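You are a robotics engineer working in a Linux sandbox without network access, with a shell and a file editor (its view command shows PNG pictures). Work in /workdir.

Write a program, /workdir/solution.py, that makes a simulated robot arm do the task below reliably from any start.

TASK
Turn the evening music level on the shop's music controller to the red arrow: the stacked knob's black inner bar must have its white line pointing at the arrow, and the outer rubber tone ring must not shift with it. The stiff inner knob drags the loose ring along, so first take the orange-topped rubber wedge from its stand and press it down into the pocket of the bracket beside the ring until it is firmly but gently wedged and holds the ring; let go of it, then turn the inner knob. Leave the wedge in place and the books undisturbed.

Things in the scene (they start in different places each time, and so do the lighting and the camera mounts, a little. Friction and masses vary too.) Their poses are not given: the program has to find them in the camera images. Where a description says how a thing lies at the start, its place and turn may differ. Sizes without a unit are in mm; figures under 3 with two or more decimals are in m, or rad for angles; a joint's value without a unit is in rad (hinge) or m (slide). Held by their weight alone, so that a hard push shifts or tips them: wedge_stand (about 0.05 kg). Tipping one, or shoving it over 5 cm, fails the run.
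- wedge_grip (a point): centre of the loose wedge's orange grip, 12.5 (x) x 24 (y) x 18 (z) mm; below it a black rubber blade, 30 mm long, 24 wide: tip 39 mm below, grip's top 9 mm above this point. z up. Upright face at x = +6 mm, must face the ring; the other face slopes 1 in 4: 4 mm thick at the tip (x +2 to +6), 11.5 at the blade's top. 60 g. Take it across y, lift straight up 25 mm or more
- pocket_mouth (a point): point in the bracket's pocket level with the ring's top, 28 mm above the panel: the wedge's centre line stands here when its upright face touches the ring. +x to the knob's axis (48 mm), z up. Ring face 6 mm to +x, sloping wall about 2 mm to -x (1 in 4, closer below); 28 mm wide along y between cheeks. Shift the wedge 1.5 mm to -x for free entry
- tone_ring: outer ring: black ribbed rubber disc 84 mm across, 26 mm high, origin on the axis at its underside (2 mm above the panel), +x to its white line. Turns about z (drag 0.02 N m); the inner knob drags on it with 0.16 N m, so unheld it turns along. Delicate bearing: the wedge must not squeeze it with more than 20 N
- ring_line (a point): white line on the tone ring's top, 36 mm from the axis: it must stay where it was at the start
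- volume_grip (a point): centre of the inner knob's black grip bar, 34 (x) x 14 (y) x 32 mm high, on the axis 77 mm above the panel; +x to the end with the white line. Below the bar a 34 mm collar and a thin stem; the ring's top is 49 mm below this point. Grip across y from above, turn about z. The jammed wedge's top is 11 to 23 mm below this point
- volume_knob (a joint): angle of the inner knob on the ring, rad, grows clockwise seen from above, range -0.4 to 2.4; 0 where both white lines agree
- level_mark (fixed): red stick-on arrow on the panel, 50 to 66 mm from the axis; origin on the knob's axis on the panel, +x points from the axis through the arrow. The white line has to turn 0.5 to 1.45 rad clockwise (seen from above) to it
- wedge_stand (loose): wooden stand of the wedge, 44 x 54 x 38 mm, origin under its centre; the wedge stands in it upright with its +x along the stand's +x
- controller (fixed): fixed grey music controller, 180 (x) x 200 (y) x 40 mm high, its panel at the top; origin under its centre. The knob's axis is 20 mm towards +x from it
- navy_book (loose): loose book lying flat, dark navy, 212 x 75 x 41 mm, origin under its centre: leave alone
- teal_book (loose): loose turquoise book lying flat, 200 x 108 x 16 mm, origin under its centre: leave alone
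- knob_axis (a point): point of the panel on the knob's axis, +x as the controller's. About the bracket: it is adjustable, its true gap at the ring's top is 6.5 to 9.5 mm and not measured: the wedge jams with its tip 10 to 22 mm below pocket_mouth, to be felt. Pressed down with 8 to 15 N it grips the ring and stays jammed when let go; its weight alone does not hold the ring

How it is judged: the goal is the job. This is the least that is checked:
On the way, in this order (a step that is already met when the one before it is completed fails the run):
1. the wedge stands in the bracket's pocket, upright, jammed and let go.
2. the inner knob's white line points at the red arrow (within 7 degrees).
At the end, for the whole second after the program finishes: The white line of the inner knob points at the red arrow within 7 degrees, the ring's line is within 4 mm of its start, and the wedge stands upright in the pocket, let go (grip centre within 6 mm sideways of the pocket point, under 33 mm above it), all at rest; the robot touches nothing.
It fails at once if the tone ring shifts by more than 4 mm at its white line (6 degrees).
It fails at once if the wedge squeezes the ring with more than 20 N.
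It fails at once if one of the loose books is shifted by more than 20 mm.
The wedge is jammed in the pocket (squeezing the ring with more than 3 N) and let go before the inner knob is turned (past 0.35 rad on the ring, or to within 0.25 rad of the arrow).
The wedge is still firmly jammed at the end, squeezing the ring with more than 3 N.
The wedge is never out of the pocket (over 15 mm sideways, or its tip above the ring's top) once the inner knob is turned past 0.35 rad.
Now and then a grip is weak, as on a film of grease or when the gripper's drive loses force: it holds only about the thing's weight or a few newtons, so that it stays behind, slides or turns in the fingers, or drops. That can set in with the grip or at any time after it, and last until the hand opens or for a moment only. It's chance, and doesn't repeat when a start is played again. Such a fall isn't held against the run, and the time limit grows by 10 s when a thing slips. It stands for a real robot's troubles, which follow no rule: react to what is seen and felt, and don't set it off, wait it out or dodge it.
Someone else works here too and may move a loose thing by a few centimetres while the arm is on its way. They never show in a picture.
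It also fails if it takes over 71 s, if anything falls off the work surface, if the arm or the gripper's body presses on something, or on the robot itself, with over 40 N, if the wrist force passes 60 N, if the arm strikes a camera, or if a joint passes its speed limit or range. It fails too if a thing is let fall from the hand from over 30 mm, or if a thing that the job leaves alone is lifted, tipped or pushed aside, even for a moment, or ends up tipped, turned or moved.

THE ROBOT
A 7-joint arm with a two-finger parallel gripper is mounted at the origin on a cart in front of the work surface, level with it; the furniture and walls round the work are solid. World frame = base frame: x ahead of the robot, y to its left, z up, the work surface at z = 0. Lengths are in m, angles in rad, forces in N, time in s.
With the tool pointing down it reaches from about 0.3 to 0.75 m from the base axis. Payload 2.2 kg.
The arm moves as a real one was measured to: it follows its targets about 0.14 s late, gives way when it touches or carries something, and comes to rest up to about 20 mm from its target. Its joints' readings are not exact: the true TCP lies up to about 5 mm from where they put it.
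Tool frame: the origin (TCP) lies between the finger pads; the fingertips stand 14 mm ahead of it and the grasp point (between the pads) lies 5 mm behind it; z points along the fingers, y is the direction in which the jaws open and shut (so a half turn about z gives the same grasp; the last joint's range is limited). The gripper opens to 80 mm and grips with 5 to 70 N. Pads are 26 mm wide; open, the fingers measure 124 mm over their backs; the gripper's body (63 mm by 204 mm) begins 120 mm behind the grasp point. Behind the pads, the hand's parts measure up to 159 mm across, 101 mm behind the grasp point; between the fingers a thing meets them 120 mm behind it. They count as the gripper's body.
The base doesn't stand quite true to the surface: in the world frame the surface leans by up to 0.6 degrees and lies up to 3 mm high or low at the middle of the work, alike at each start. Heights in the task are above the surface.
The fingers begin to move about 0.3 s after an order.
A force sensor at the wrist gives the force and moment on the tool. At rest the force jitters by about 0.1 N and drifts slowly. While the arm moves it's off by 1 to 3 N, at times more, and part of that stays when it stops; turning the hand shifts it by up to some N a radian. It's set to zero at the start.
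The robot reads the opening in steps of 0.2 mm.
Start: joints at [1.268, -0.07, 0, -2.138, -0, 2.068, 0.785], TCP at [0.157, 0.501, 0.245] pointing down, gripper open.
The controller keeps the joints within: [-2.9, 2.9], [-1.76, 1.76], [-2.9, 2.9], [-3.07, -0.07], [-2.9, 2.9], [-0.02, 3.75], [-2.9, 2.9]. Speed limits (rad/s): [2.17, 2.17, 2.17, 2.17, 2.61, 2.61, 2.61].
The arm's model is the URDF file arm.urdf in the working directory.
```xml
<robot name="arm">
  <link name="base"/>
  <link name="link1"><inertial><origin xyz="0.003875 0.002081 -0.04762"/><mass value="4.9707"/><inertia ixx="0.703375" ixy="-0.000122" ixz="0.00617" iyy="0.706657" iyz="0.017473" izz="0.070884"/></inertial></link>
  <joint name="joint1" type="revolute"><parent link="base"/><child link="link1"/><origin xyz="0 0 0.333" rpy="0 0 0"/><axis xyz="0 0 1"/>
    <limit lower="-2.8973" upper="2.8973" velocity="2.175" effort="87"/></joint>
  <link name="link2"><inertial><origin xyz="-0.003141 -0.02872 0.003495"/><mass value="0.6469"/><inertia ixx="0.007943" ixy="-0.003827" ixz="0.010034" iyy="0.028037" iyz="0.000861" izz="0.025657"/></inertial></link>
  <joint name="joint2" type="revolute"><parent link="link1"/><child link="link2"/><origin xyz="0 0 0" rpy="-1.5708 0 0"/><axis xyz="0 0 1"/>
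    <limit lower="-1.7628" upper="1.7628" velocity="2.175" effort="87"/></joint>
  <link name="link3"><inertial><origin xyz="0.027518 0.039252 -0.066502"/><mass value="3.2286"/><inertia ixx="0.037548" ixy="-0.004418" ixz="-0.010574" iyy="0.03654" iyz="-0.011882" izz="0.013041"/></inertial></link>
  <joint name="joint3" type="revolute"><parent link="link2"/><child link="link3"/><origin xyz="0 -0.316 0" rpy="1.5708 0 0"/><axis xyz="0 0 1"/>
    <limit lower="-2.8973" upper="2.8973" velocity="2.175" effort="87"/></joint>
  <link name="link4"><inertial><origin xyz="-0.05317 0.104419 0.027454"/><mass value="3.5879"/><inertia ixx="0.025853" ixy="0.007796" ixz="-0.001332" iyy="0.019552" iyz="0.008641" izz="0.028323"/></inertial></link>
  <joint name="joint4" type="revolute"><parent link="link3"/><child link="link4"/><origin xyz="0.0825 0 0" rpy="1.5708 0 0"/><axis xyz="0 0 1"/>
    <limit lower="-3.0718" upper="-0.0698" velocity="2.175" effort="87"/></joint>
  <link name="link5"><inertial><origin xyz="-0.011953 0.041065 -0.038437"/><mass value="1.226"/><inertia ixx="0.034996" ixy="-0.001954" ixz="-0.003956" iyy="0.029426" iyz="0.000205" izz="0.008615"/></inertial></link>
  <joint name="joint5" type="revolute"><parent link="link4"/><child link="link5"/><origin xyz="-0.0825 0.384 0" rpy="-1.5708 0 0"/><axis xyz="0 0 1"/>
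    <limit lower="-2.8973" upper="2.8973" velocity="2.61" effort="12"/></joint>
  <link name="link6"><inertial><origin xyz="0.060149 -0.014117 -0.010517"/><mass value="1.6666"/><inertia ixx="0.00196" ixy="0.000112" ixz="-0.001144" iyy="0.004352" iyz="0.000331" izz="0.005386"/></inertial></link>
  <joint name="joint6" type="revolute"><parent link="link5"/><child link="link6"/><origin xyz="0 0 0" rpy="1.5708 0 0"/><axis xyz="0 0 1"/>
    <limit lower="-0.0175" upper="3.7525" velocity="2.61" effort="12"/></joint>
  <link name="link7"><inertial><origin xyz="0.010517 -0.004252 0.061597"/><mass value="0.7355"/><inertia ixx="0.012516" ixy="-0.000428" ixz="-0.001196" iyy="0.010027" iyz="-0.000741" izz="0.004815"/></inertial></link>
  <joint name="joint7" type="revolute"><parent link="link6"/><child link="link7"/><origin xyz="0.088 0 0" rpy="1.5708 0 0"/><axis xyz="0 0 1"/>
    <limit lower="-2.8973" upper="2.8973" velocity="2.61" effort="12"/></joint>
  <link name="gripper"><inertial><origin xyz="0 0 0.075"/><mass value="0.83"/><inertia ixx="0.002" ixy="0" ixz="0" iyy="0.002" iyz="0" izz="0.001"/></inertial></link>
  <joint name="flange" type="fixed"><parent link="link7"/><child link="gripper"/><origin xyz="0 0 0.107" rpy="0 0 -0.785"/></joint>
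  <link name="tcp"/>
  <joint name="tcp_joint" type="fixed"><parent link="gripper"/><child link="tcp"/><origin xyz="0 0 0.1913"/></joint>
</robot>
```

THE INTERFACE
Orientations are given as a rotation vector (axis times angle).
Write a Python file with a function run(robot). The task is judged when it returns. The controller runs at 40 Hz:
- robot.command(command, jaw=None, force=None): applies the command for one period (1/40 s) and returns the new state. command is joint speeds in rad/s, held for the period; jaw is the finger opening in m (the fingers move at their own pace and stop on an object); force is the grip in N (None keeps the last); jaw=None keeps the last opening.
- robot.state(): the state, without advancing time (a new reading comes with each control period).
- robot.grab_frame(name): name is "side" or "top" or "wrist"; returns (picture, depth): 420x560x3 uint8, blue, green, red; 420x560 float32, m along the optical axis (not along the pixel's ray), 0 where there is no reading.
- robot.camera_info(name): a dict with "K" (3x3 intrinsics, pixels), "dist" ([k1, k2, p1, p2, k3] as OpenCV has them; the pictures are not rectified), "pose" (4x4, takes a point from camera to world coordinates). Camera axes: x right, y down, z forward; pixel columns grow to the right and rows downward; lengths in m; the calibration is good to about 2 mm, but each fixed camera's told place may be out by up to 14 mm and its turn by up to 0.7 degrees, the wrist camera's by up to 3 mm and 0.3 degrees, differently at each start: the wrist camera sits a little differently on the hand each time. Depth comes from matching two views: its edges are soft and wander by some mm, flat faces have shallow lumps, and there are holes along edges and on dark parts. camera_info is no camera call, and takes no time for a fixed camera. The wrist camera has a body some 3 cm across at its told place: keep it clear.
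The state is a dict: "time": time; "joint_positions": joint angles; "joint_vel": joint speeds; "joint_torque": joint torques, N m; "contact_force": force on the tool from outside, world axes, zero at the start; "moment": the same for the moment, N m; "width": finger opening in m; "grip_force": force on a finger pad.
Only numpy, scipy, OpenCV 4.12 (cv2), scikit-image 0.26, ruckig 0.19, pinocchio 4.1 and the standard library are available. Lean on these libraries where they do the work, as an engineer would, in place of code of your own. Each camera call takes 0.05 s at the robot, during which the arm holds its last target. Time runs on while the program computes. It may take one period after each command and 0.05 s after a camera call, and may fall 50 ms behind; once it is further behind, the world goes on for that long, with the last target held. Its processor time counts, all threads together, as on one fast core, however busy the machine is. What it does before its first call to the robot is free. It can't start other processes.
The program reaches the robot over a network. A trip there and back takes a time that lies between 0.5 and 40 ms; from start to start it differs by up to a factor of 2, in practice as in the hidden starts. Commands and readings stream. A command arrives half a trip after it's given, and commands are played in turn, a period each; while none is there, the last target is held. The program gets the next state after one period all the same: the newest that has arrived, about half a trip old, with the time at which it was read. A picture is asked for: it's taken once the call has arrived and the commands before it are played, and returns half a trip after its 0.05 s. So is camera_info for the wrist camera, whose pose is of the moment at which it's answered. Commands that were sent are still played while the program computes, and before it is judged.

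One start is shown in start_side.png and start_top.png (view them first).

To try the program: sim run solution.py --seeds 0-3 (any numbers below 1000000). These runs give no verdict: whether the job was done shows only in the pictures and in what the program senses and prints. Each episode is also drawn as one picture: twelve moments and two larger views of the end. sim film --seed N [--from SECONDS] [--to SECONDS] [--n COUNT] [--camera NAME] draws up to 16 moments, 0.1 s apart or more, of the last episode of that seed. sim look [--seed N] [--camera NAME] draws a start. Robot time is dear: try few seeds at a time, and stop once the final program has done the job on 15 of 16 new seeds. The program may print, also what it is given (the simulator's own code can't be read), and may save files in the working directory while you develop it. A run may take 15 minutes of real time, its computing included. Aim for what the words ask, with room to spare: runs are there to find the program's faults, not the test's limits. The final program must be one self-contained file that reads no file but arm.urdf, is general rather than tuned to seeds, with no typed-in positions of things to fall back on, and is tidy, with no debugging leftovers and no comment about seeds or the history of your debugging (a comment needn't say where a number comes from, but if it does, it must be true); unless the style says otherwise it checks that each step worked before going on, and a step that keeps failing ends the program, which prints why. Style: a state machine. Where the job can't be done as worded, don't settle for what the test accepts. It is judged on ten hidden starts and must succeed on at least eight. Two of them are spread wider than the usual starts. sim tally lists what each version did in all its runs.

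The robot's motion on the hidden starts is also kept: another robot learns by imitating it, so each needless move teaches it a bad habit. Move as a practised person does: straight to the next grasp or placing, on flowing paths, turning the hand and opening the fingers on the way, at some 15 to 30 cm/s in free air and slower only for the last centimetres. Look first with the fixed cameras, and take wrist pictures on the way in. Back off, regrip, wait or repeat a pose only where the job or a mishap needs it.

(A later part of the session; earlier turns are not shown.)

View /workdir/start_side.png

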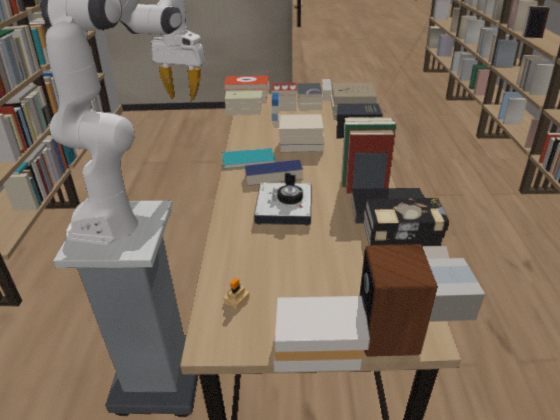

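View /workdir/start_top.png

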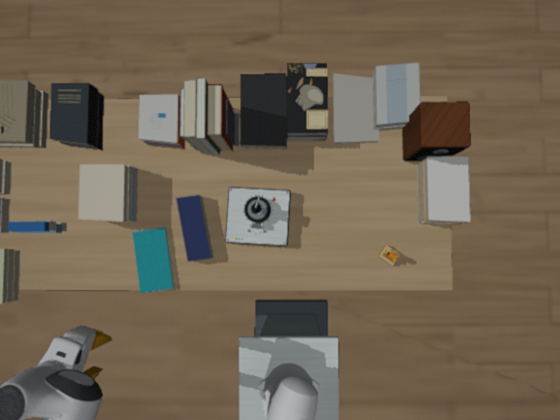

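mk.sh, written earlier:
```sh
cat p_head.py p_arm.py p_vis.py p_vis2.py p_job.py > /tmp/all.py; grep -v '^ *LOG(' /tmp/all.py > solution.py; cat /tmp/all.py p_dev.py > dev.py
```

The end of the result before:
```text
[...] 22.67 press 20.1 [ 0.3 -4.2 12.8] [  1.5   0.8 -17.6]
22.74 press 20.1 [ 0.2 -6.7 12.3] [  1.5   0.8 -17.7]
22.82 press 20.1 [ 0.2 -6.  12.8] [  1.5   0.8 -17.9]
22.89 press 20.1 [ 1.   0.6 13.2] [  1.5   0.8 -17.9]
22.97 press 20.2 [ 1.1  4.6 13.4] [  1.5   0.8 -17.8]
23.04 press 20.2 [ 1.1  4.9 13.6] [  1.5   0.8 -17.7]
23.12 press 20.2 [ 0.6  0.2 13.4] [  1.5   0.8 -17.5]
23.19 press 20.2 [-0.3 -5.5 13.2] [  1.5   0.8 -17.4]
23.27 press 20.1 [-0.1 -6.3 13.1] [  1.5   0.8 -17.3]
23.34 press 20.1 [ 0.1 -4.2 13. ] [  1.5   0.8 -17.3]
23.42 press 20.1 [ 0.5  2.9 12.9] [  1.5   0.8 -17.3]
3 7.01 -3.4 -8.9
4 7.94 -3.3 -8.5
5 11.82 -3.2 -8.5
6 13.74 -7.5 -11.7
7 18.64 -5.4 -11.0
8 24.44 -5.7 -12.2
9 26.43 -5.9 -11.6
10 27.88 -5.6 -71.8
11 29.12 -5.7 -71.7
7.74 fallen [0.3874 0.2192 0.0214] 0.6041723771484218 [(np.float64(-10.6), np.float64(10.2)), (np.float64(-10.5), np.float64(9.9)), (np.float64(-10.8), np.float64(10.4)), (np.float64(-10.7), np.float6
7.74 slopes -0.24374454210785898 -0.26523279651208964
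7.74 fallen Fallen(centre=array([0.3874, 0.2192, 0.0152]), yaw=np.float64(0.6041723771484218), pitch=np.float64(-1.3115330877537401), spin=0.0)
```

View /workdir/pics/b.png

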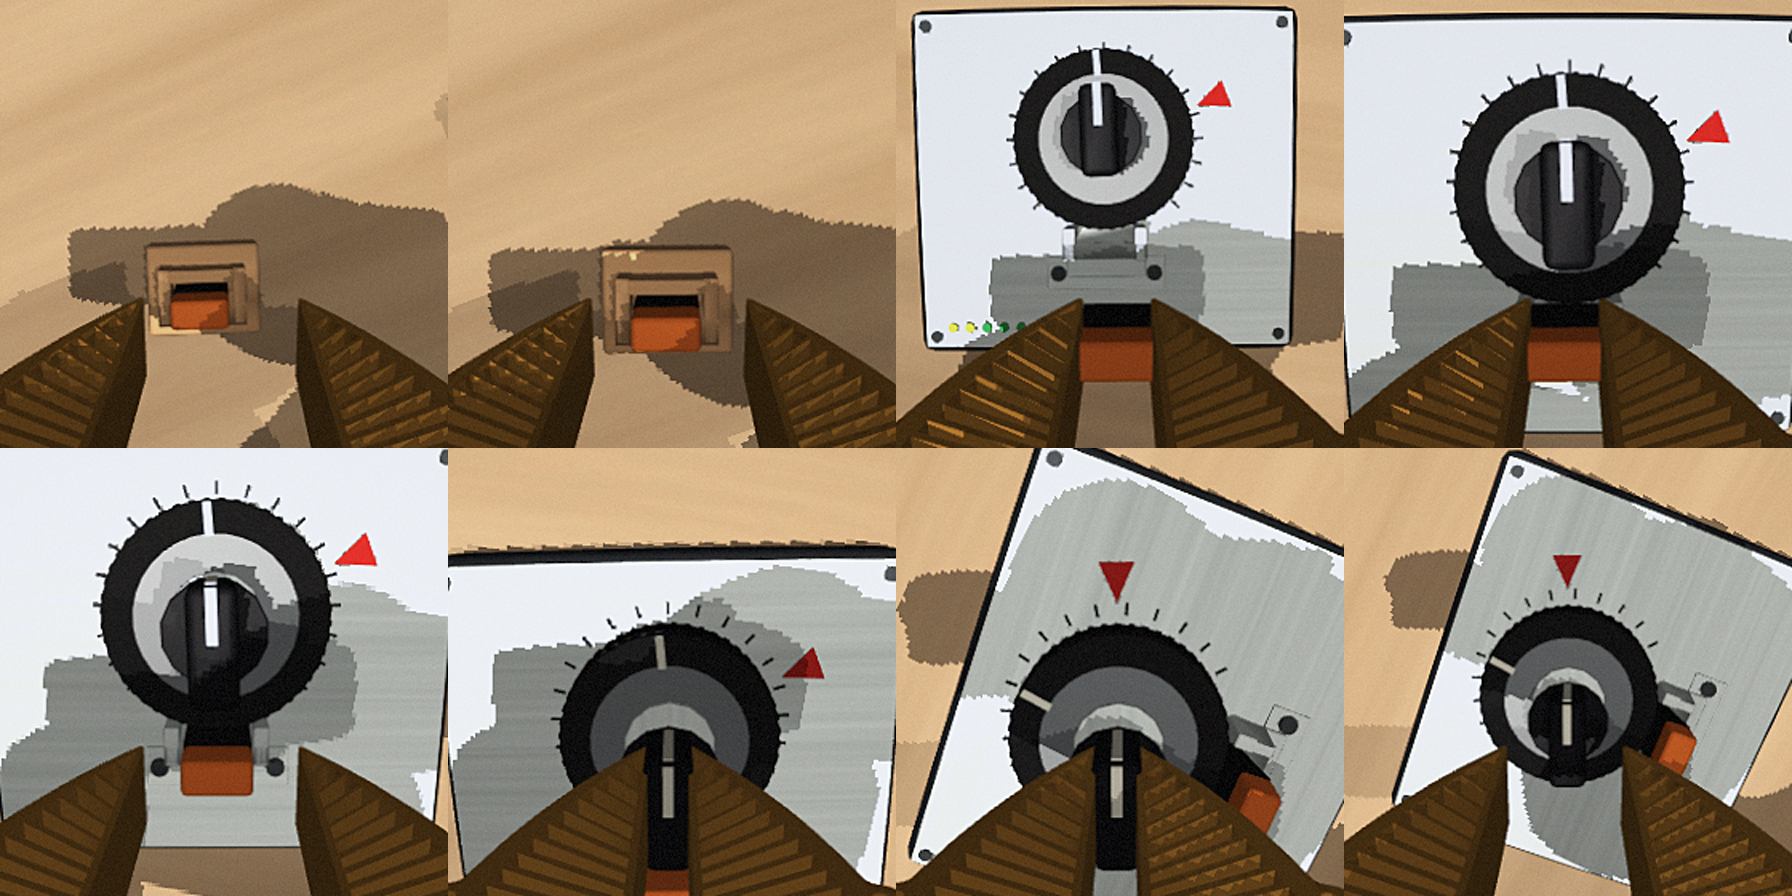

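```bash
cd /workdir; python3 - <<'E'
import pickle,numpy as np
from probe import fk
np.set_printoptions(precision=3,suppress=True,linewidth=200)
for i in (8,9,10,11,13,14,17,18,22,23,24):
    R=pickle.load(open(f'd/r{i}.pkl','rb'));t0=[l[0] for l in R['log'] if l[1:3]==('STEP','try_ring')][-1];t1=[l[0] for l in R['log'] if l[1]=='turned'][0]
    S=[s for s,_,_ in R['states'] if t0<s['time']<t1];t=np.array([s['time'] for s in S]);q=np.array([s['joint_positions'][6] for s in S]);M=np.array([s['moment'][2] for s in S])
    v=np.gradient(q,t);a=np.gradient(v,t);k=v>.1
    x=np.linalg.lstsq(np.c_[v*0+1,v,a,q-q[0]][k],M[k],rcond=None)[0]
    P=[l for l in R['log'] if l[1]=='press'][-52:-12];y=[l for l in R['log'] if l[1]=='found'][0][2][0]
    F=np.array([l[3] for l in P]);print(i,x,'Fx',(F[:,0]*np.cos(y)+F[:,1]*np.sin(y)).mean().round(1),'Fy',F[:,1].min().round(1),F[:,1].max().round(1),'Fz',F[:,2].mean().round(1),'sink',round(P[-1][2]-P[0][2],2))
R=pickle.load(open(f'd/r24.pkl','rb'))
for s,_,_ in R['states'][::2]:
    if 16.2<s['time']<17.7: print('%.2f'%s['time'],fk(s['joint_positions'])[:3,3]*1e3,s['contact_force'],s['width'],s['grip_force'])
E
```

```text
8 [ 0.08   0.002  0.007 -0.026] Fx -0.2 Fy -5.8 7.1 Fz 13.6 sink 0.57
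9 [ 0.12   0.022  0.008 -0.042] Fx -0.0 Fy -5.8 7.1 Fz 13.4 sink 0.44
10 [ 0.109  0.009  0.006 -0.02 ] Fx 0.7 Fy -6.0 7.3 Fz 12.8 sink 0.55
11 [0.141 0.017 0.006 0.001] Fx 1.2 Fy -5.7 7.0 Fz 13.0 sink 0.57
13 [ 0.056  0.004  0.006 -0.091] Fx 1.5 Fy -7.0 6.3 Fz 12.8 sink 0.28
14 [0.329 0.015 0.005 0.08 ] Fx 1.9 Fy -5.7 6.9 Fz 12.5 sink 0.53
17 [ 0.046  0.007  0.007 -0.078] Fx 1.4 Fy -6.1 7.1 Fz 12.8 sink 0.4
18 [ 0.135  0.007  0.006 -0.029] Fx -0.1 Fy -6.1 6.4 Fz 13.2 sink 0.44
22 [ 0.176  0.018  0.006 -0.01 ] Fx 0.9 Fy -7.7 5.3 Fz 13.0 sink 0.34
23 [0.105 0.003 0.006 0.03 ] Fx 2.6 Fy -5.0 7.2 Fz 12.5 sink 0.32
24 [0.143 0.025 0.009 0.063] Fx 0.6 Fy -6.7 4.9 Fz 13.1 sink 0.05
16.24 [449.473 -37.265  94.996] [ 0.706  1.607 -0.098] 0.048048 0.0
16.29 [449.955 -37.329  96.272] [ 0.523  1.375 -0.075] 0.048048 0.0
16.34 [450.278 -37.354  97.741] [0.973 1.824 0.567] 0.048048 0.0
16.39 [450.373 -37.36   99.116] [0.601 1.614 0.264] 0.048048 0.0
16.44 [450.356 -37.36  100.198] [0.666 1.602 0.37 ] 0.048048 0.0
16.49 [450.291 -37.352 100.572] [0.599 1.864 0.703] 0.048048 0.0
16.54 [450.054 -37.332 100.455] [0.642 1.853 0.111] 0.048048 0.0
16.59 [449.86  -37.318 100.347] [0.577 1.64  0.026] 0.048048 0.0
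16.64 [449.71  -37.304 100.18 ] [0.511 1.815 0.131] 0.048048 0.0
16.69 [449.567 -37.291  99.939] [0.721 1.37  0.329] 0.048048 0.0
16.74 [449.407 -37.278  99.628] [ 0.685  1.514 -0.066] 0.045863999999999995 0.0
16.79 [449.223 -37.263  99.273] [0.528 1.365 0.324] 0.041832 0.0
16.84 [449.042 -37.247  98.921] [0.535 1.512 0.062] 0.037128 0.0
16.89 [448.88  -37.237  98.61 ] [0.58  1.581 0.255] 0.032256 0.0
16.94 [448.769 -37.23   98.397] [ 0.666  1.701 -0.047] 0.027384 0.0
16.99 [448.731 -37.288  98.335] [0.1   1.435 0.555] 0.022344 8.383871465921402
17.04 [448.721 -37.409  98.335] [0.316 2.196 0.516] 0.021168 39.99746650457382
17.09 [448.723 -37.41   98.335] [0.518 2.267 0.468] 0.021168 39.9979729950428
17.14 [448.722 -37.41   98.335] [0.264 1.965 0.342] 0.021168 39.997851848602295
17.19 [448.696 -37.409  98.299] [0.789 1.848 0.802] 0.019656 30.01695290207863
17.24 [448.641 -37.404  98.192] [0.699 2.168 1.639] 0.021335999999999997 14.32989165186882
17.29 [448.57  -37.399  97.938] [0.879 1.947 1.305] 0.021504 13.124401587992907
17.34 [448.496 -37.392  97.318] [0.558 2.336 1.46 ] 0.021672 12.9763288423419
17.39 [448.388 -37.383  96.324] [0.834 2.27  1.83 ] 0.021672 13.086338907305617
17.44 [448.347 -37.383  95.126] [0.732 2.264 1.715] 0.02184 12.530975910485722
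17.49 [448.198 -37.371  93.701] [0.32  1.988 1.753] 0.02184 12.90745060192421
17.54 [448.034 -37.36   92.133] [0.826 2.499 1.609] 0.02184 12.948875348665752
17.59 [447.979 -37.356  90.613] [0.795 2.876 1.633] 0.022008 12.954062444041483
17.64 [447.937 -37.354  89.262] [1.17  2.463 0.952] 0.022008 12.95454049854925
17.69 [447.736 -37.338  88.841] [0.738 2.309 0.183] 0.022008 12.95379295013845
```

```bash
cd /workdir; python3 - <<'E'
from rp import *
rep('p_job.py',
('''        side = heading(self.pocket_yaw + np.pi / 2)

        def bear_down(sideways=None):
            arm.push[2] -= DT * np.clip(4.5 * (PRESS_FORCE - arm.force[2]), -25, 22)
            if sideways is None:
                arm.push[:2] += DT * 5 * arm.force[:2]
''','''        forward, side = heading(self.pocket_yaw), heading(self.pocket_yaw + np.pi / 2)

        def bear_down(sideways=None):
            arm.push[2] -= DT * np.clip(5 * (PRESS_FORCE - arm.force[2]), -25, 24)
            arm.push += DT * 5 * (arm.force @ forward + RING_LEAN) * forward
            if sideways is None:
                arm.push += DT * 5 * (arm.force @ side) * side
'''),
("arm.force[2] > PRESS_FORCE - 1.5","arm.force[2] > PRESS_FORCE - 1.0"),
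("PRESS_FORCE = 13.0\n","PRESS_FORCE = 13.2\nRING_LEAN = 1.0  # towards the ring, so that the bracket's wall doesn't take the load alone\n"),
("        self.turn_by(angle + np.sign(angle) * WIND_UP, 0.5)","        self.turn_by(angle + np.sign(angle) * WIND_UP, RAMP_TIME + abs(angle) / KNOB_SPEED)"),
("TRIAL_TURN =","KNOB_SPEED = 0.7  # the knob drags harder on the ring when turned fast\nTRIAL_TURN ="))
E
cat > pr.py <<'E'
import pickle,sys,numpy as np
for i in range(int(sys.argv[1]),int(sys.argv[2])+1):
    R=pickle.load(open(f'd/r{i}.pkl','rb'));A=[l for l in R['log'] if l[1]=='press']
    if not A: continue
    P=A[-52:-12];y=[l for l in R['log'] if l[1]=='found'][0][2][0]
    F=np.array([l[3] for l in P]);print(i,'Fx',(F[:,0]*np.cos(y)+F[:,1]*np.sin(y)).mean().round(1),'Fy',F[:,1].min().round(1),F[:,1].max().round(1),'Fz',F[:,2].mean().round(1),F[:,2].max().round(1),'sink',round(P[-1][2]-P[0][2],2),'depth %.1f'%P[0][2],'T %.1f'%(len(A)/40))
E
sh mk.sh; f(){ grep -v -e drawn -e printed -e '^[0-9] run'; }
(sed 's/pressed < 10/pressed < 7/' dev.py; echo 'PRESS_FORCE, WORKING_FORCE = 10.6, 6.7') > exp.py; sim run exp.py --seeds 0,8,6,13 | f; python3 pr.py 26 29
```

```text
seed 0: ran (17.27 s, 0.06 s of it while the program computed)
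  peaks (forces smoothed over 0.04 s; joint_speed as a share of its limit): {'wrist_N': 11.88, 'joint_speed': 0.29}
    Done: the line is 0.1 degrees off the arrow, the ring has shifted 1.3.
    rec 26
seed 8: ran (17.27 s)
  peaks (forces smoothed over 0.04 s; joint_speed as a share of its limit): {'wrist_N': 11.96, 'joint_speed': 0.41}
    Done: the line is 1.0 degrees off the arrow, the ring has shifted -0.9.
    rec 27
seed 6: ran (22.76 s, 0.06 s of it while the program computed)
  peaks (forces smoothed over 0.04 s; joint_speed as a share of its limit): {'wrist_N': 11.7, 'joint_speed': 0.38}
    Trying again: the wedge slid in the fingers.
    Done: the line is 0.4 degrees off the arrow, the ring has shifted -0.0.
    rec 28
seed 13: ran (21.39 s, 0.06 s of it while the program computed)
  peaks (forces smoothed over 0.04 s; joint_speed as a share of its limit): {'wrist_N': 12.36, 'joint_speed': 0.29}
    Trying again: the wedge slid in the fingers.
    Done: the line is -0.7 degrees off the arrow, the ring has shifted 0.3.
    rec 29
26 Fx -1.1 Fy -4.2 5.4 Fz 10.5 11.4 sink 1.09 depth 13.6 T 2.0
27 Fx -0.3 Fy -4.6 5.0 Fz 9.9 11.6 sink 0.42 depth 12.4 T 1.8
28 Fx -0.5 Fy -3.9 5.6 Fz 10.3 10.7 sink 0.41 depth 12.2 T 3.1
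29 Fx -0.9 Fy -5.1 5.3 Fz 10.5 11.3 sink 0.36 depth 22.9 T 2.4
```

```bash
cd /workdir; for i in 28 29; do python3 show.py $i | sed -n '/aim /,/regrasp/p' | cut -c1-140; done; cat > sp.py <<'E'
import pickle,sys,numpy as np,cv2
from probe import fk
im=np.full((250*len(sys.argv[1:]),1800,3),255,np.uint8)
for n,i in enumerate(sys.argv[1:]):
    R=pickle.load(open(f'd/r{i}.pkl','rb'));S=[s for s,_,_ in R['states']];t=np.array([s['time'] for s in S]);P=np.array([fk(s['joint_positions'])[:3,3] for s in S]);k=np.r_[True,np.diff(t)>0];t=t[k];P=P[k]
    v=np.linalg.norm(np.diff(P,axis=0),axis=1)/np.diff(t);w=np.array([s['joint_vel'][6] for s in S])[k];y0=250*n+235
    for g in (0,.1,.2,.3): cv2.line(im,(0,int(y0-g*600)),(1800,int(y0-g*600)),(220,220,220))
    for tt,val,c in((t[1:],v*600,(0,0,200)),(t,P[:,2]*800,(200,0,0)),(t,abs(w)*100,(0,160,0))): cv2.polylines(im,[np.int32(np.c_[tt*100,y0-val])],False,c,1,cv2.LINE_AA)
    for l in R['log']:
        if l[1]=='STEP': cv2.putText(im,l[2][:9],(int(l[0]*100),250*n+15),0,.4,(0,0,0));cv2.line(im,(int(l[0]*100),250*n+18),(int(l[0]*100),y0),(200,200,200))
cv2.imwrite('pics/a.png',im)
E
python3 sp.py 26 27 29
```

View /workdir/pics/a.png

```text
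8.15 aim [-0.2599  0.2993  0.4747  0.      1.5727] -0.0033620613711659083
8.49 STEP lower_wedge
9.52 touch 0.011934120044448077 [-0.3221 -0.0496  3.0007]
9.52 STEP press_wedge
9.59 press 12.4 [0.2 0.2 1.9] [ 0.3 -0.  -1.8]
9.67 press 12.4 [ 0.3 -0.1  1.6] [ 0.8  0.  -3.6]
9.74 press 12.4 [0.2 0.1 1.7] [ 1.2  0.  -5.4]
9.82 press 12.6 [ 0.2 -0.1  2.2] [ 1.7  0.  -7.2]
9.89 press 13.5 [0.3 0.  2.2] [ 2.2 -0.  -9. ]
9.97 press 15.0 [ 0.  -0.   4.9] [  2.6  -0.  -10.8]
10.04 press 15.2 [-0.6  0.5  8.3] [  2.9  -0.  -12. ]
10.12 press 15.2 [-0.9  0.4  8.5] [  3.    0.1 -12.8]
10.19 press 15.2 [-0.9  0.4  8.7] [  3.1   0.2 -13.6]
10.27 press 15.3 [-0.8  0.4  9.2] [  3.2   0.4 -14.2]
10.34 press 15.3 [-0.9  0.1 10. ] [  3.3   0.4 -14.7]
10.42 press 15.3 [-1.  -0.8 10. ] [  3.3   0.4 -14.9]
10.47 STEP seek_wedge
11.54 seek Grip(centre=array([ 0.5038, -0.0565,  0.0992]), yaw=np.float64(-0.05043511973299886), misfit=np.float64(0.00015573112875584848))
11.54 STEP regrasp_in_pocket
6.38 aim [-0.2822 -0.4    -0.1343  0.      0.1809] 0.0002527689229071279
6.73 STEP lower_wedge
8.33 touch 0.023117432721454945 [-0.3354  0.1378  3.1186]
8.33 STEP press_wedge
8.41 press 23.4 [0.3 0.3 1.7] [ 0.3  0.  -1.8]
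8.48 press 23.5 [0.5 0.1 1.4] [ 0.8  0.1 -3.6]
8.56 press 23.6 [0.6 0.2 1.8] [ 1.3  0.1 -5.4]
8.63 press 23.9 [0.6 0.3 2.2] [ 1.9  0.1 -7.2]
8.71 press 24.9 [0.4 0.9 2.6] [ 2.6  0.3 -9. ]
8.78 press 26.9 [0.  1.3 2.8] [  3.1   0.7 -10.8]
8.78 STEP seek_wedge
9.88 seek Grip(centre=array([0.5694, 0.0514, 0.0896]), yaw=np.float64(-0.10994981069355525), misfit=np.float64(0.0001772334734627582))
9.88 STEP regrasp_in_pocket
```

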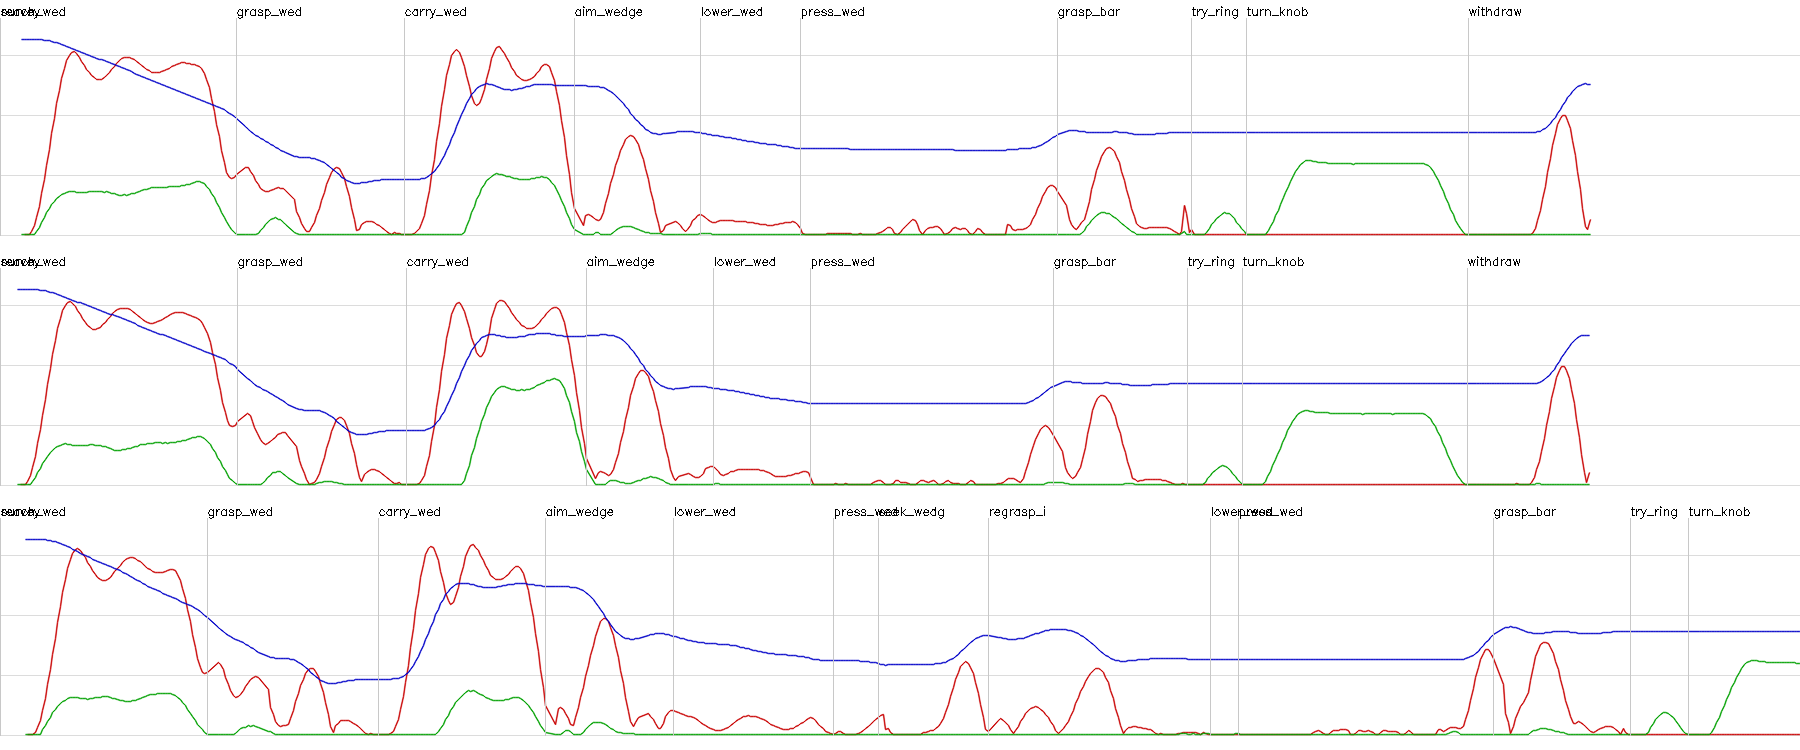

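```bash
cd /workdir; cat > fit.py <<'E'
import pickle,numpy as np,pinocchio as pin
from probe import m,D
from scipy.signal import savgol_filter as sg
np.set_printoptions(precision=3,suppress=True,linewidth=200)
Kq=np.diag([40,30,50,25,35,25,10.]);Dq=np.diag([4.,6,5,5,3,2,1]);Kx=np.diag([400.]*3+[15]*3);Dx=np.diag([37.]*3+[2]*3);fl=m.getFrameId('gripper')
AA=[];BB=[]
for i in (9,10,13,14,26,27,28,29):
    R=pickle.load(open(f'd/r{i}.pkl','rb'));S=R['states'];q0=R['frames'][0][2]['joint_positions']
    t=np.array([s['time'] for s,_,_ in S]);Q=np.array([s['joint_positions'] for s,_,_ in S]);V=np.array([s['joint_vel'] for s,_,_ in S]);T=np.array([s['joint_torque'] for s,_,_ in S]);C=q0+np.cumsum([c for _,c,_ in S],0)*.025
    n=np.searchsorted(t,[l[0] for l in R['log'] if l[1:3]==('STEP','lower_wedge')][0]);ok=[k for k in range(6,n) if np.allclose(np.diff(t[k-5:k+4]),.025,atol=1e-3)]
    res=[]
    for dl in np.arange(.5,3.1,.25):
        E=[]
        for k in ok:
            J=pin.computeFrameJacobian(m,D,Q[k],fl,pin.LOCAL_WORLD_ALIGNED);a=int(dl);c=C[k-a]*(1-dl+a)+C[k-a-1]*(dl-a)
            E.append(T[k]-pin.computeGeneralizedGravity(m,D,Q[k])-(Kq+J.T@Kx@J)@(c-Q[k])+(Dq+J.T@Dx@J)@V[k])
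        res.append(np.std(E,0).mean())
    print(i,np.arange(.5,3.1,.25)[np.argmin(res)],min(res))
    A=sg(Q,5,2,deriv=2,delta=.025,axis=0)
    for k in ok: AA.append(np.c_[pin.crba(m,D,Q[k])@A[k],A[k],V[k],np.sign(V[k]),np.ones(7)]);BB.append(T[k]-pin.rnea(m,D,Q[k],V[k],0*V[k]))
AA=np.array(AA);BB=np.array(BB)
for j in range(7):
    k=abs(AA[:,j,2])>.02
    if k.sum()>20: x=np.linalg.lstsq(AA[k,j,1:],BB[k,j]-AA[k,j,0],rcond=None)[0];print(j,'arm,visc,fric,bias',x,np.std(AA[k,j,1:]@x-BB[k,j]+AA[k,j,0]).round(2),k.sum())
print(pin.crba(m,D,Q[100]))
E
python3 fit.py
```

```text
9 1.75 0.09885450702638168
10 1.75 0.09866727859320201
13 1.75 0.12673915066173175
14 1.75 0.12226373218516388
26 1.75 0.09841170929185128
27 1.5 0.10807149036867948
28 1.75 0.12329465639629508
29 2.0 0.08386302775789047
0 arm,visc,fric,bias [ 0.177 -0.323  0.792 -0.103] 0.13 1260
1 arm,visc,fric,bias [ 0.367  0.368  1.379 -1.535] 0.28 1705
2 arm,visc,fric,bias [ 0.213 -1.456  0.83  -0.128] 0.07 65
3 arm,visc,fric,bias [ 0.176 -0.419  0.926  0.888] 0.14 1506
4 arm,visc,fric,bias [0.032 0.049 1.08  0.032] 0.01 24
5 arm,visc,fric,bias [ 0.056 -0.082  0.497  0.121] 0.04 1466
6 arm,visc,fric,bias [ 0.033 -0.048  0.392 -0.011] 0.01 1282
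[[ 1.557 -0.02   1.378 -0.013 -0.039  0.002 -0.009]
 [-0.02   1.958 -0.021 -0.961 -0.012 -0.166  0.001]
 [ 1.378 -0.021  1.316 -0.011 -0.033  0.002 -0.008]
 [-0.013 -0.961 -0.011  1.088  0.02   0.197 -0.003]
 [-0.039 -0.012 -0.033  0.02   0.029 -0.001  0.005]
 [ 0.002 -0.166  0.002  0.197 -0.001  0.069 -0.002]
 [-0.009  0.001 -0.008 -0.003  0.005 -0.002  0.006]]
```

```bash
cd /workdir; cp p_arm.py p_arm_old.py; python3 - <<'E'
from rp import *
rep('p_arm.py',
("READING_LAG = 2  # periods between a command and the reading that shows it","ROTOR_INERTIA = np.diag([0.18, 0.3, 0.2, 0.18, 0.05, 0.05, 0.03])\nREADING_LAG = 3  # periods between a command and the reading that shows it"),
("[self.q.copy()] * (READING_LAG + 1), maxlen=READING_LAG + 1","[self.q.copy()] * (READING_LAG + 2), maxlen=READING_LAG + 2"),
('''        q = self.solve(self.reference(), self.wanted[-1])
        if not self.in_range(q, 0.02):
            raise StepFailed("the move would take a joint to its limit")
        speed = (q - self.wanted[-1]) / DT
        acceleration = (q - 2 * self.wanted[-1] + self.wanted[-2]) / DT**2
        error = self.wanted[-READING_LAG] - self.q
        self.wanted.append(q)
''','''        before, q = self.wanted[-2], self.wanted[-1]
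        after = self.solve(self.reference(), q)
        if not self.in_range(after, 0.02):
            raise StepFailed("the move would take a joint to its limit")
        self.wanted.append(after)
        speed = (after - before) / (2 * DT)
        acceleration = (after - 2 * q + before) / DT**2
        error = 0.75 * self.wanted[0] + 0.25 * self.wanted[1] - self.q
'''),
("torque += pin.crba(self.model, self.data, q) @","torque += (pin.crba(self.model, self.data, q) + ROTOR_INERTIA) @"),
("+ 0.8 * stiffness @ error","+ POSITION_GAIN * stiffness @ error"),("DT * 4.0 * stiffness","DT * TRIM_GAIN * stiffness"),
("COMMAND_LIMIT =","POSITION_GAIN, TRIM_GAIN = 0.6, 3.0\nCOMMAND_LIMIT ="),
("[0.85, 1.3, 0.85, 0.85, 0.6, 0.48, 0.37]","[0.8, 1.35, 0.8, 0.88, 0.8, 0.48, 0.37]"),("[0.0, -1.5, -0.2, 0.7, 0.0, 0.1, 0.0]","[-0.1, -1.5, -0.2, 0.8, 0.0, 0.1, 0.0]"))
s=open('osim.py').read();s=s[:s.index('for fs,lat in')].replace("exec(open('p_head.py').read()+open('p_arm.py').read())","import sys\nexec(open('p_head.py').read()+open(sys.argv[1]).read())").replace("np.eye(7)*.1","np.diag([.18,.3,.2,.18,.05,.05,.03])").replace("[.9,1.5,.9,.88,.8,.5,.38]","[.8,1.45,.85,.9,1.0,.5,.38]")
s+='''
for POSITION_GAIN,TRIM_GAIN in eval(sys.argv[2]):
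  for fs,lat in((1,2),(1,1),(.8,2),(1.2,2),(1,3)):
    a=Arm(Fake(fs,lat),model);o=[]
    for p,l in(([.5,-.3,.1,.4,0],.5),([.501,-.299,.065,.4,0],.65),([.5,-.3,.187,.4,0],.5),([.54,0,.187,0,0],.9),([.553,.003,.118,0,.03],.85),([.5535,.0035,.09,0,.03],1.6)):
        a.move(np.array(p),least=l);E=[];Z=[]
        while a.time_left>0: a.tick();E.append(a.tcp()[:2,3]-p[:2])
        for i in range(12): a.tick();Z.append(a.tcp()[:3,3]-p[:3])
        o.append(np.abs(Z[3:]).max(0)*1e3)
    print(POSITION_GAIN,TRIM_GAIN,fs,lat,*o,np.abs(E).max(0)*1e3)
'''
open('osim.py','w').write(s)
E
python3 osim.py p_arm_old.py "[(0,0)]"; python3 osim.py p_arm.py "[(.8,4),(.6,3),(.3,2)]"
```

```text
0 0 1 2 [3.5 2.  0.7] [1.1 1.2 3.6] [0.9 0.6 2.3] [0.1 0.1 0.6] [3.6 0.5 1.5] [0.3 0.3 1.4] [1.  0.3]
0 0 1 1 [1.7 0.3 0.4] [0.8 0.9 1. ] [0.5 0.4 1. ] [0.3 1.1 0.5] [2.  0.1 0.5] [0.1 0.2 0.5] [1.1 0.7]
0 0 0.8 2 [3.3 1.  1.9] [0.6 0.2 2.5] [1.2 0.9 3.4] [0.6 0.8 0.8] [2.1 0.1 2.2] [0.3 0.1 1. ] [1.9 0.5]
0 0 1.2 2 [3.4 2.6 1.4] [2.3 1.4 3.7] [1.4 0.9 1.3] [1.2 0.8 1.6] [3.4 0.3 0.8] [0.4 0.2 0.7] [2.4 0.2]
0 0 1 3 [3.5 2.2 1.9] [1.5 1.8 7. ] [3.3 1.9 6.5] [0.6 1.7 0.1] [4.1 1.  3.1] [0.6 0.4 1.5] [2.9 0.4]
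0.8 4 1 2 [0.5 0.6 0.2] [0.3 0.3 1.5] [0.1 0.  0. ] [0.6 0.1 1.1] [0.4 0.  0.7] [0.3 0.2 0.6] [0.8 0.5]
0.8 4 1 1 [1.2 1.3 0.8] [0.4 0.1 0.6] [0.5 0.  0.5] [0.7 0.5 0.7] [0.7 0.3 0.6] [0.1 0.2 0.4] [0.9 0.8]
0.8 4 0.8 2 [0.3 0.3 0.4] [0.4 0.3 1.7] [0.1 0.1 0. ] [0.2 0.1 0.6] [0.9 0.2 0.1] [0.  0.3 0.5] [0.8 0.3]
0.8 4 1.2 2 [0.7 0.8 0.8] [0.3 0.2 0.8] [0.2 0.1 0.6] [1.9 0.2 2. ] [0.1 0.2 0.3] [0.1 0.3 0.8] [0.9 0.3]
0.8 4 1 3 [2.8 3.3 1. ] [1.2 0.6 4.6] [1.2 0.4 1.5] [0.3 1.5 1. ] [2.4 0.7 1.9] [1.  0.4 1.8] [1.7 0.4]
0.6 3 1 2 [0.6 0.7 0.2] [0.4 0.1 1.5] [0.3 0.1 0.3] [1.  0.2 1. ] [0.  0.2 0.7] [0.  0.3 0.2] [0.6 0.3]
0.6 3 1 1 [1.3 1.9 0.6] [0.8 0.3 0.7] [0.7 0.4 1.2] [1.  1.4 0.9] [0.6 0.7 1. ] [0.1 0.2 0.5] [1.  0.9]
0.6 3 0.8 2 [0.3 0.5 0.1] [0.2 0.1 1.3] [0.  0.  0.5] [0.1 0.4 0.3] [0.5 0.2 0.6] [0.3 0.3 0.4] [0.9 0.3]
0.6 3 1.2 2 [0.8 0.9 0.4] [0.6 0.6 1. ] [0.8 0.3 0.1] [2.6 0.  1.9] [0.2 0.1 0.3] [0.4 0.4 0.3] [1.3 0.4]
0.6 3 1 3 [1.8 3.2 0.8] [0.9 0.5 3.5] [0.5 0.2 3.2] [0.7 2.5 0.8] [1.3 0.5 2.2] [0.4 0.  0.5] [1.6 0. ]
0.3 2 1 2 [0.7 0.9 0.1] [0.4 0.4 1.1] [0.9 0.5 0.5] [1.8 0.7 1.4] [0.3 0.  0.4] [0.3 0.5 0.2] [0.8 0.5]
0.3 2 1 1 [1.3 2.9 0.4] [0.7 0.2 0.8] [0.5 0.3 2.4] [1.6 2.8 1.3] [0.7 0.8 1.6] [0.3 0.3 0.8] [1.1 1.1]
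0.3 2 0.8 2 [0.4 0.7 0.2] [0.1 0.  0.9] [0.2 0.1 0.6] [0.1 0.7 0. ] [0.2 0.  0.7] [0.  0.4 0.1] [0.4 0.5]
0.3 2 1.2 2 [0.3 0.4 0.4] [0.6 1.3 0.1] [1.7 0.1 0.5] [3.1 0.6 2.4] [0.6 0.  1.8] [0.6 0.4 0.8] [1.7 0.5]
0.3 2 1 3 [0.1 3.  0.5] [1.1 0.2 2.4] [1.6 0.2 2.9] [1.5 3.3 1.3] [0.6 0.1 1. ] [0.1 0.2 0.1] [0.4 0.5]
```

```bash
cd /workdir; python3 - <<'E'
from rp import *
between('p_job.py',"    def plan_righting","    def feel_down",'''    def plan_righting(self, fallen):
        """Hand poses to pick the fallen wedge up and to stand it in its stand, sharing the quarter turn."""
        lying = pin.rpy.rpyToMatrix(0, fallen.pitch, fallen.yaw)
        stand_yaw = self.stand.yaw - fallen.spin
        corner = np.array([-FINGER_HALF_WIDTH, 0, -FINGER_TIP])
        for share in (0.5, 0.35, 0.65):
            lean = share * fallen.pitch
            pick = fallen.centre + 3 * MM * lying[:, 2] - GRIP_HALF[0] * UP - pin.rpy.rpyToMatrix(0, lean, fallen.yaw) @ corner
            place = self.stand.centre + pin.rpy.rpyToMatrix(0, 0, stand_yaw) @ lying.T @ (pick - fallen.centre)
            plans = []
            for at_pick, at_place in product(range(-2, 3), repeat=2):
                if (at_pick - at_place) % 2 == 0:
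                    way = -1 if at_pick % 2 else 1
                    plans.append((hand_pose(pick, fallen.yaw + at_pick * np.pi, way * lean),
                                  hand_pose(place, stand_yaw + at_place * np.pi, way * (lean - fallen.pitch))))
            plans.sort(key=lambda plan: abs(plan[0][3] - self.arm.goal[3]) + abs(plan[1][3] - plan[0][3]))
            for first, second in plans:
                if self.arm.can_follow([raised(first), first, raised(first), raised(second), second]):
                    return first, second
        raise StepFailed("the fallen wedge lies where the arm can't set it upright")

''')
E
sh mk.sh; f(){ grep -v -e drawn -e printed -e '^[0-9] run'; }
(cat dev.py; echo DELAY=0.35; cat drop.py) > exp.py; sim run exp.py --seeds 9,14 | f; sim run dev.py --seeds 15-18 | f; python3 summ.py 32 35; python3 pr.py 30 35; python3 sp.py 32 33 34
```

View /workdir/pics/a.png

```text
seed 9: ran (10.05 s, 0.07 s of it while the program computed)
  peaks (forces smoothed over 0.04 s; joint_speed as a share of its limit): {'wrist_N': 2.24, 'joint_speed': 0.25}
    Trying again: the wedge slipped out of the fingers.
    Trying again: the wedge wasn't in view.
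    Stopped: the fallen wedge lies where the arm can't set it upright.
    rec 30
seed 14: ran (25.54 s)
  peaks (forces smoothed over 0.04 s; joint_speed as a share of its limit): {'wrist_N': 4.63, 'joint_speed': 0.78}
    Trying again: the wedge slipped out of the fingers.
    Trying again: the wedge wasn't in view.
    Stopped: the wedge won't go back into its stand.
    rec 31
seed 15: ran (16.67 s)
  peaks (forces smoothed over 0.04 s; joint_speed as a share of its limit): {'wrist_N': 14.6, 'joint_speed': 0.29}
    Done: the line is 0.6 degrees off the arrow, the ring has shifted 0.4.
    rec 35
seed 16: ran (17.41 s)
  peaks (forces smoothed over 0.04 s; joint_speed as a share of its limit): {'wrist_N': 14.51, 'joint_speed': 0.28}
    Done: the line is 1.1 degrees off the arrow, the ring has shifted -0.1.
    rec 33
seed 17: ran (18.06 s, 0.05 s of it while the program computed)
  peaks (forces smoothed over 0.04 s; joint_speed as a share of its limit): {'wrist_N': 14.84, 'joint_speed': 0.42}
    Done: the line is 0.7 degrees off the arrow, the ring has shifted 0.4.
    rec 32
seed 18: ran (17.62 s)
  peaks (forces smoothed over 0.04 s; joint_speed as a share of its limit): {'wrist_N': 15.16, 'joint_speed': 0.39}
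    Done: the line is 0.7 degrees off the arrow, the ring has shifted 0.3.
    rec 34
32 axis [539.9   4.2  44.9] yaw -0.06 bar -0.22 arrow -1.12 held [ -0.2  -4.3 -31.3] 0.05 touch 19.8 [-0.3 -0.4  3.1] Fmax 13.9 sink 1.02 seat [ 0.1 -0.6 18.3] d -0.2 trial 0.000 0.000 cam [ 0.1 -0.1] turnF [ 1.  -1.2  0.4]
33 axis [658.8 -90.6  43.9] yaw -0.07 bar -0.16 arrow -1.09 held [ -0.3  -3.8 -35.2] 0.10 touch 15.1 [-0.8  0.2  3.3] Fmax 13.9 sink 1.11 seat [ 0.2  0.8 23.3] d -0.5 trial -0.002 0.000 cam [ 0.  -0.2] turnF [ 2.2  3.8 -0.2]
34 axis [501.9  -6.2  44.6] yaw -0.20 bar -0.53 arrow -1.20 held [ -0.1  -4.5 -41.4] 0.11 touch 11.1 [-0.8  0.1  4.8] Fmax 14.9 sink 1.01 seat [ 0.2 -0.3 27.2] d -0.3 trial 0.000 0.000 cam [0.2 0.1] turnF [ 3.3 -0.7 -0.4]
35 axis [532.3  -5.3  44.5] yaw -0.22 bar -0.48 arrow -1.18 held [ -0.6  -4.8 -34.4] 0.05 touch 15.6 [-1.2 -0.   4.1] Fmax 14.1 sink 1.12 seat [-1.5  0.4 22.7] d -0.4 trial 0.000 0.000 cam [-0.2  0.2] turnF [ 1.9  0.3 -3.4]
32 Fx -1.0 Fy -5.8 7.2 Fz 13.1 13.9 sink 0.42 depth 20.4 T 2.0
33 Fx -1.2 Fy -6.6 6.8 Fz 13.3 13.9 sink 0.38 depth 15.8 T 2.1
34 Fx -0.9 Fy -4.9 6.8 Fz 13.1 14.3 sink 0.54 depth 11.6 T 2.1
35 Fx -1.2 Fy -5.8 6.5 Fz 13.4 14.1 sink 0.52 depth 16.2 T 2.1
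```

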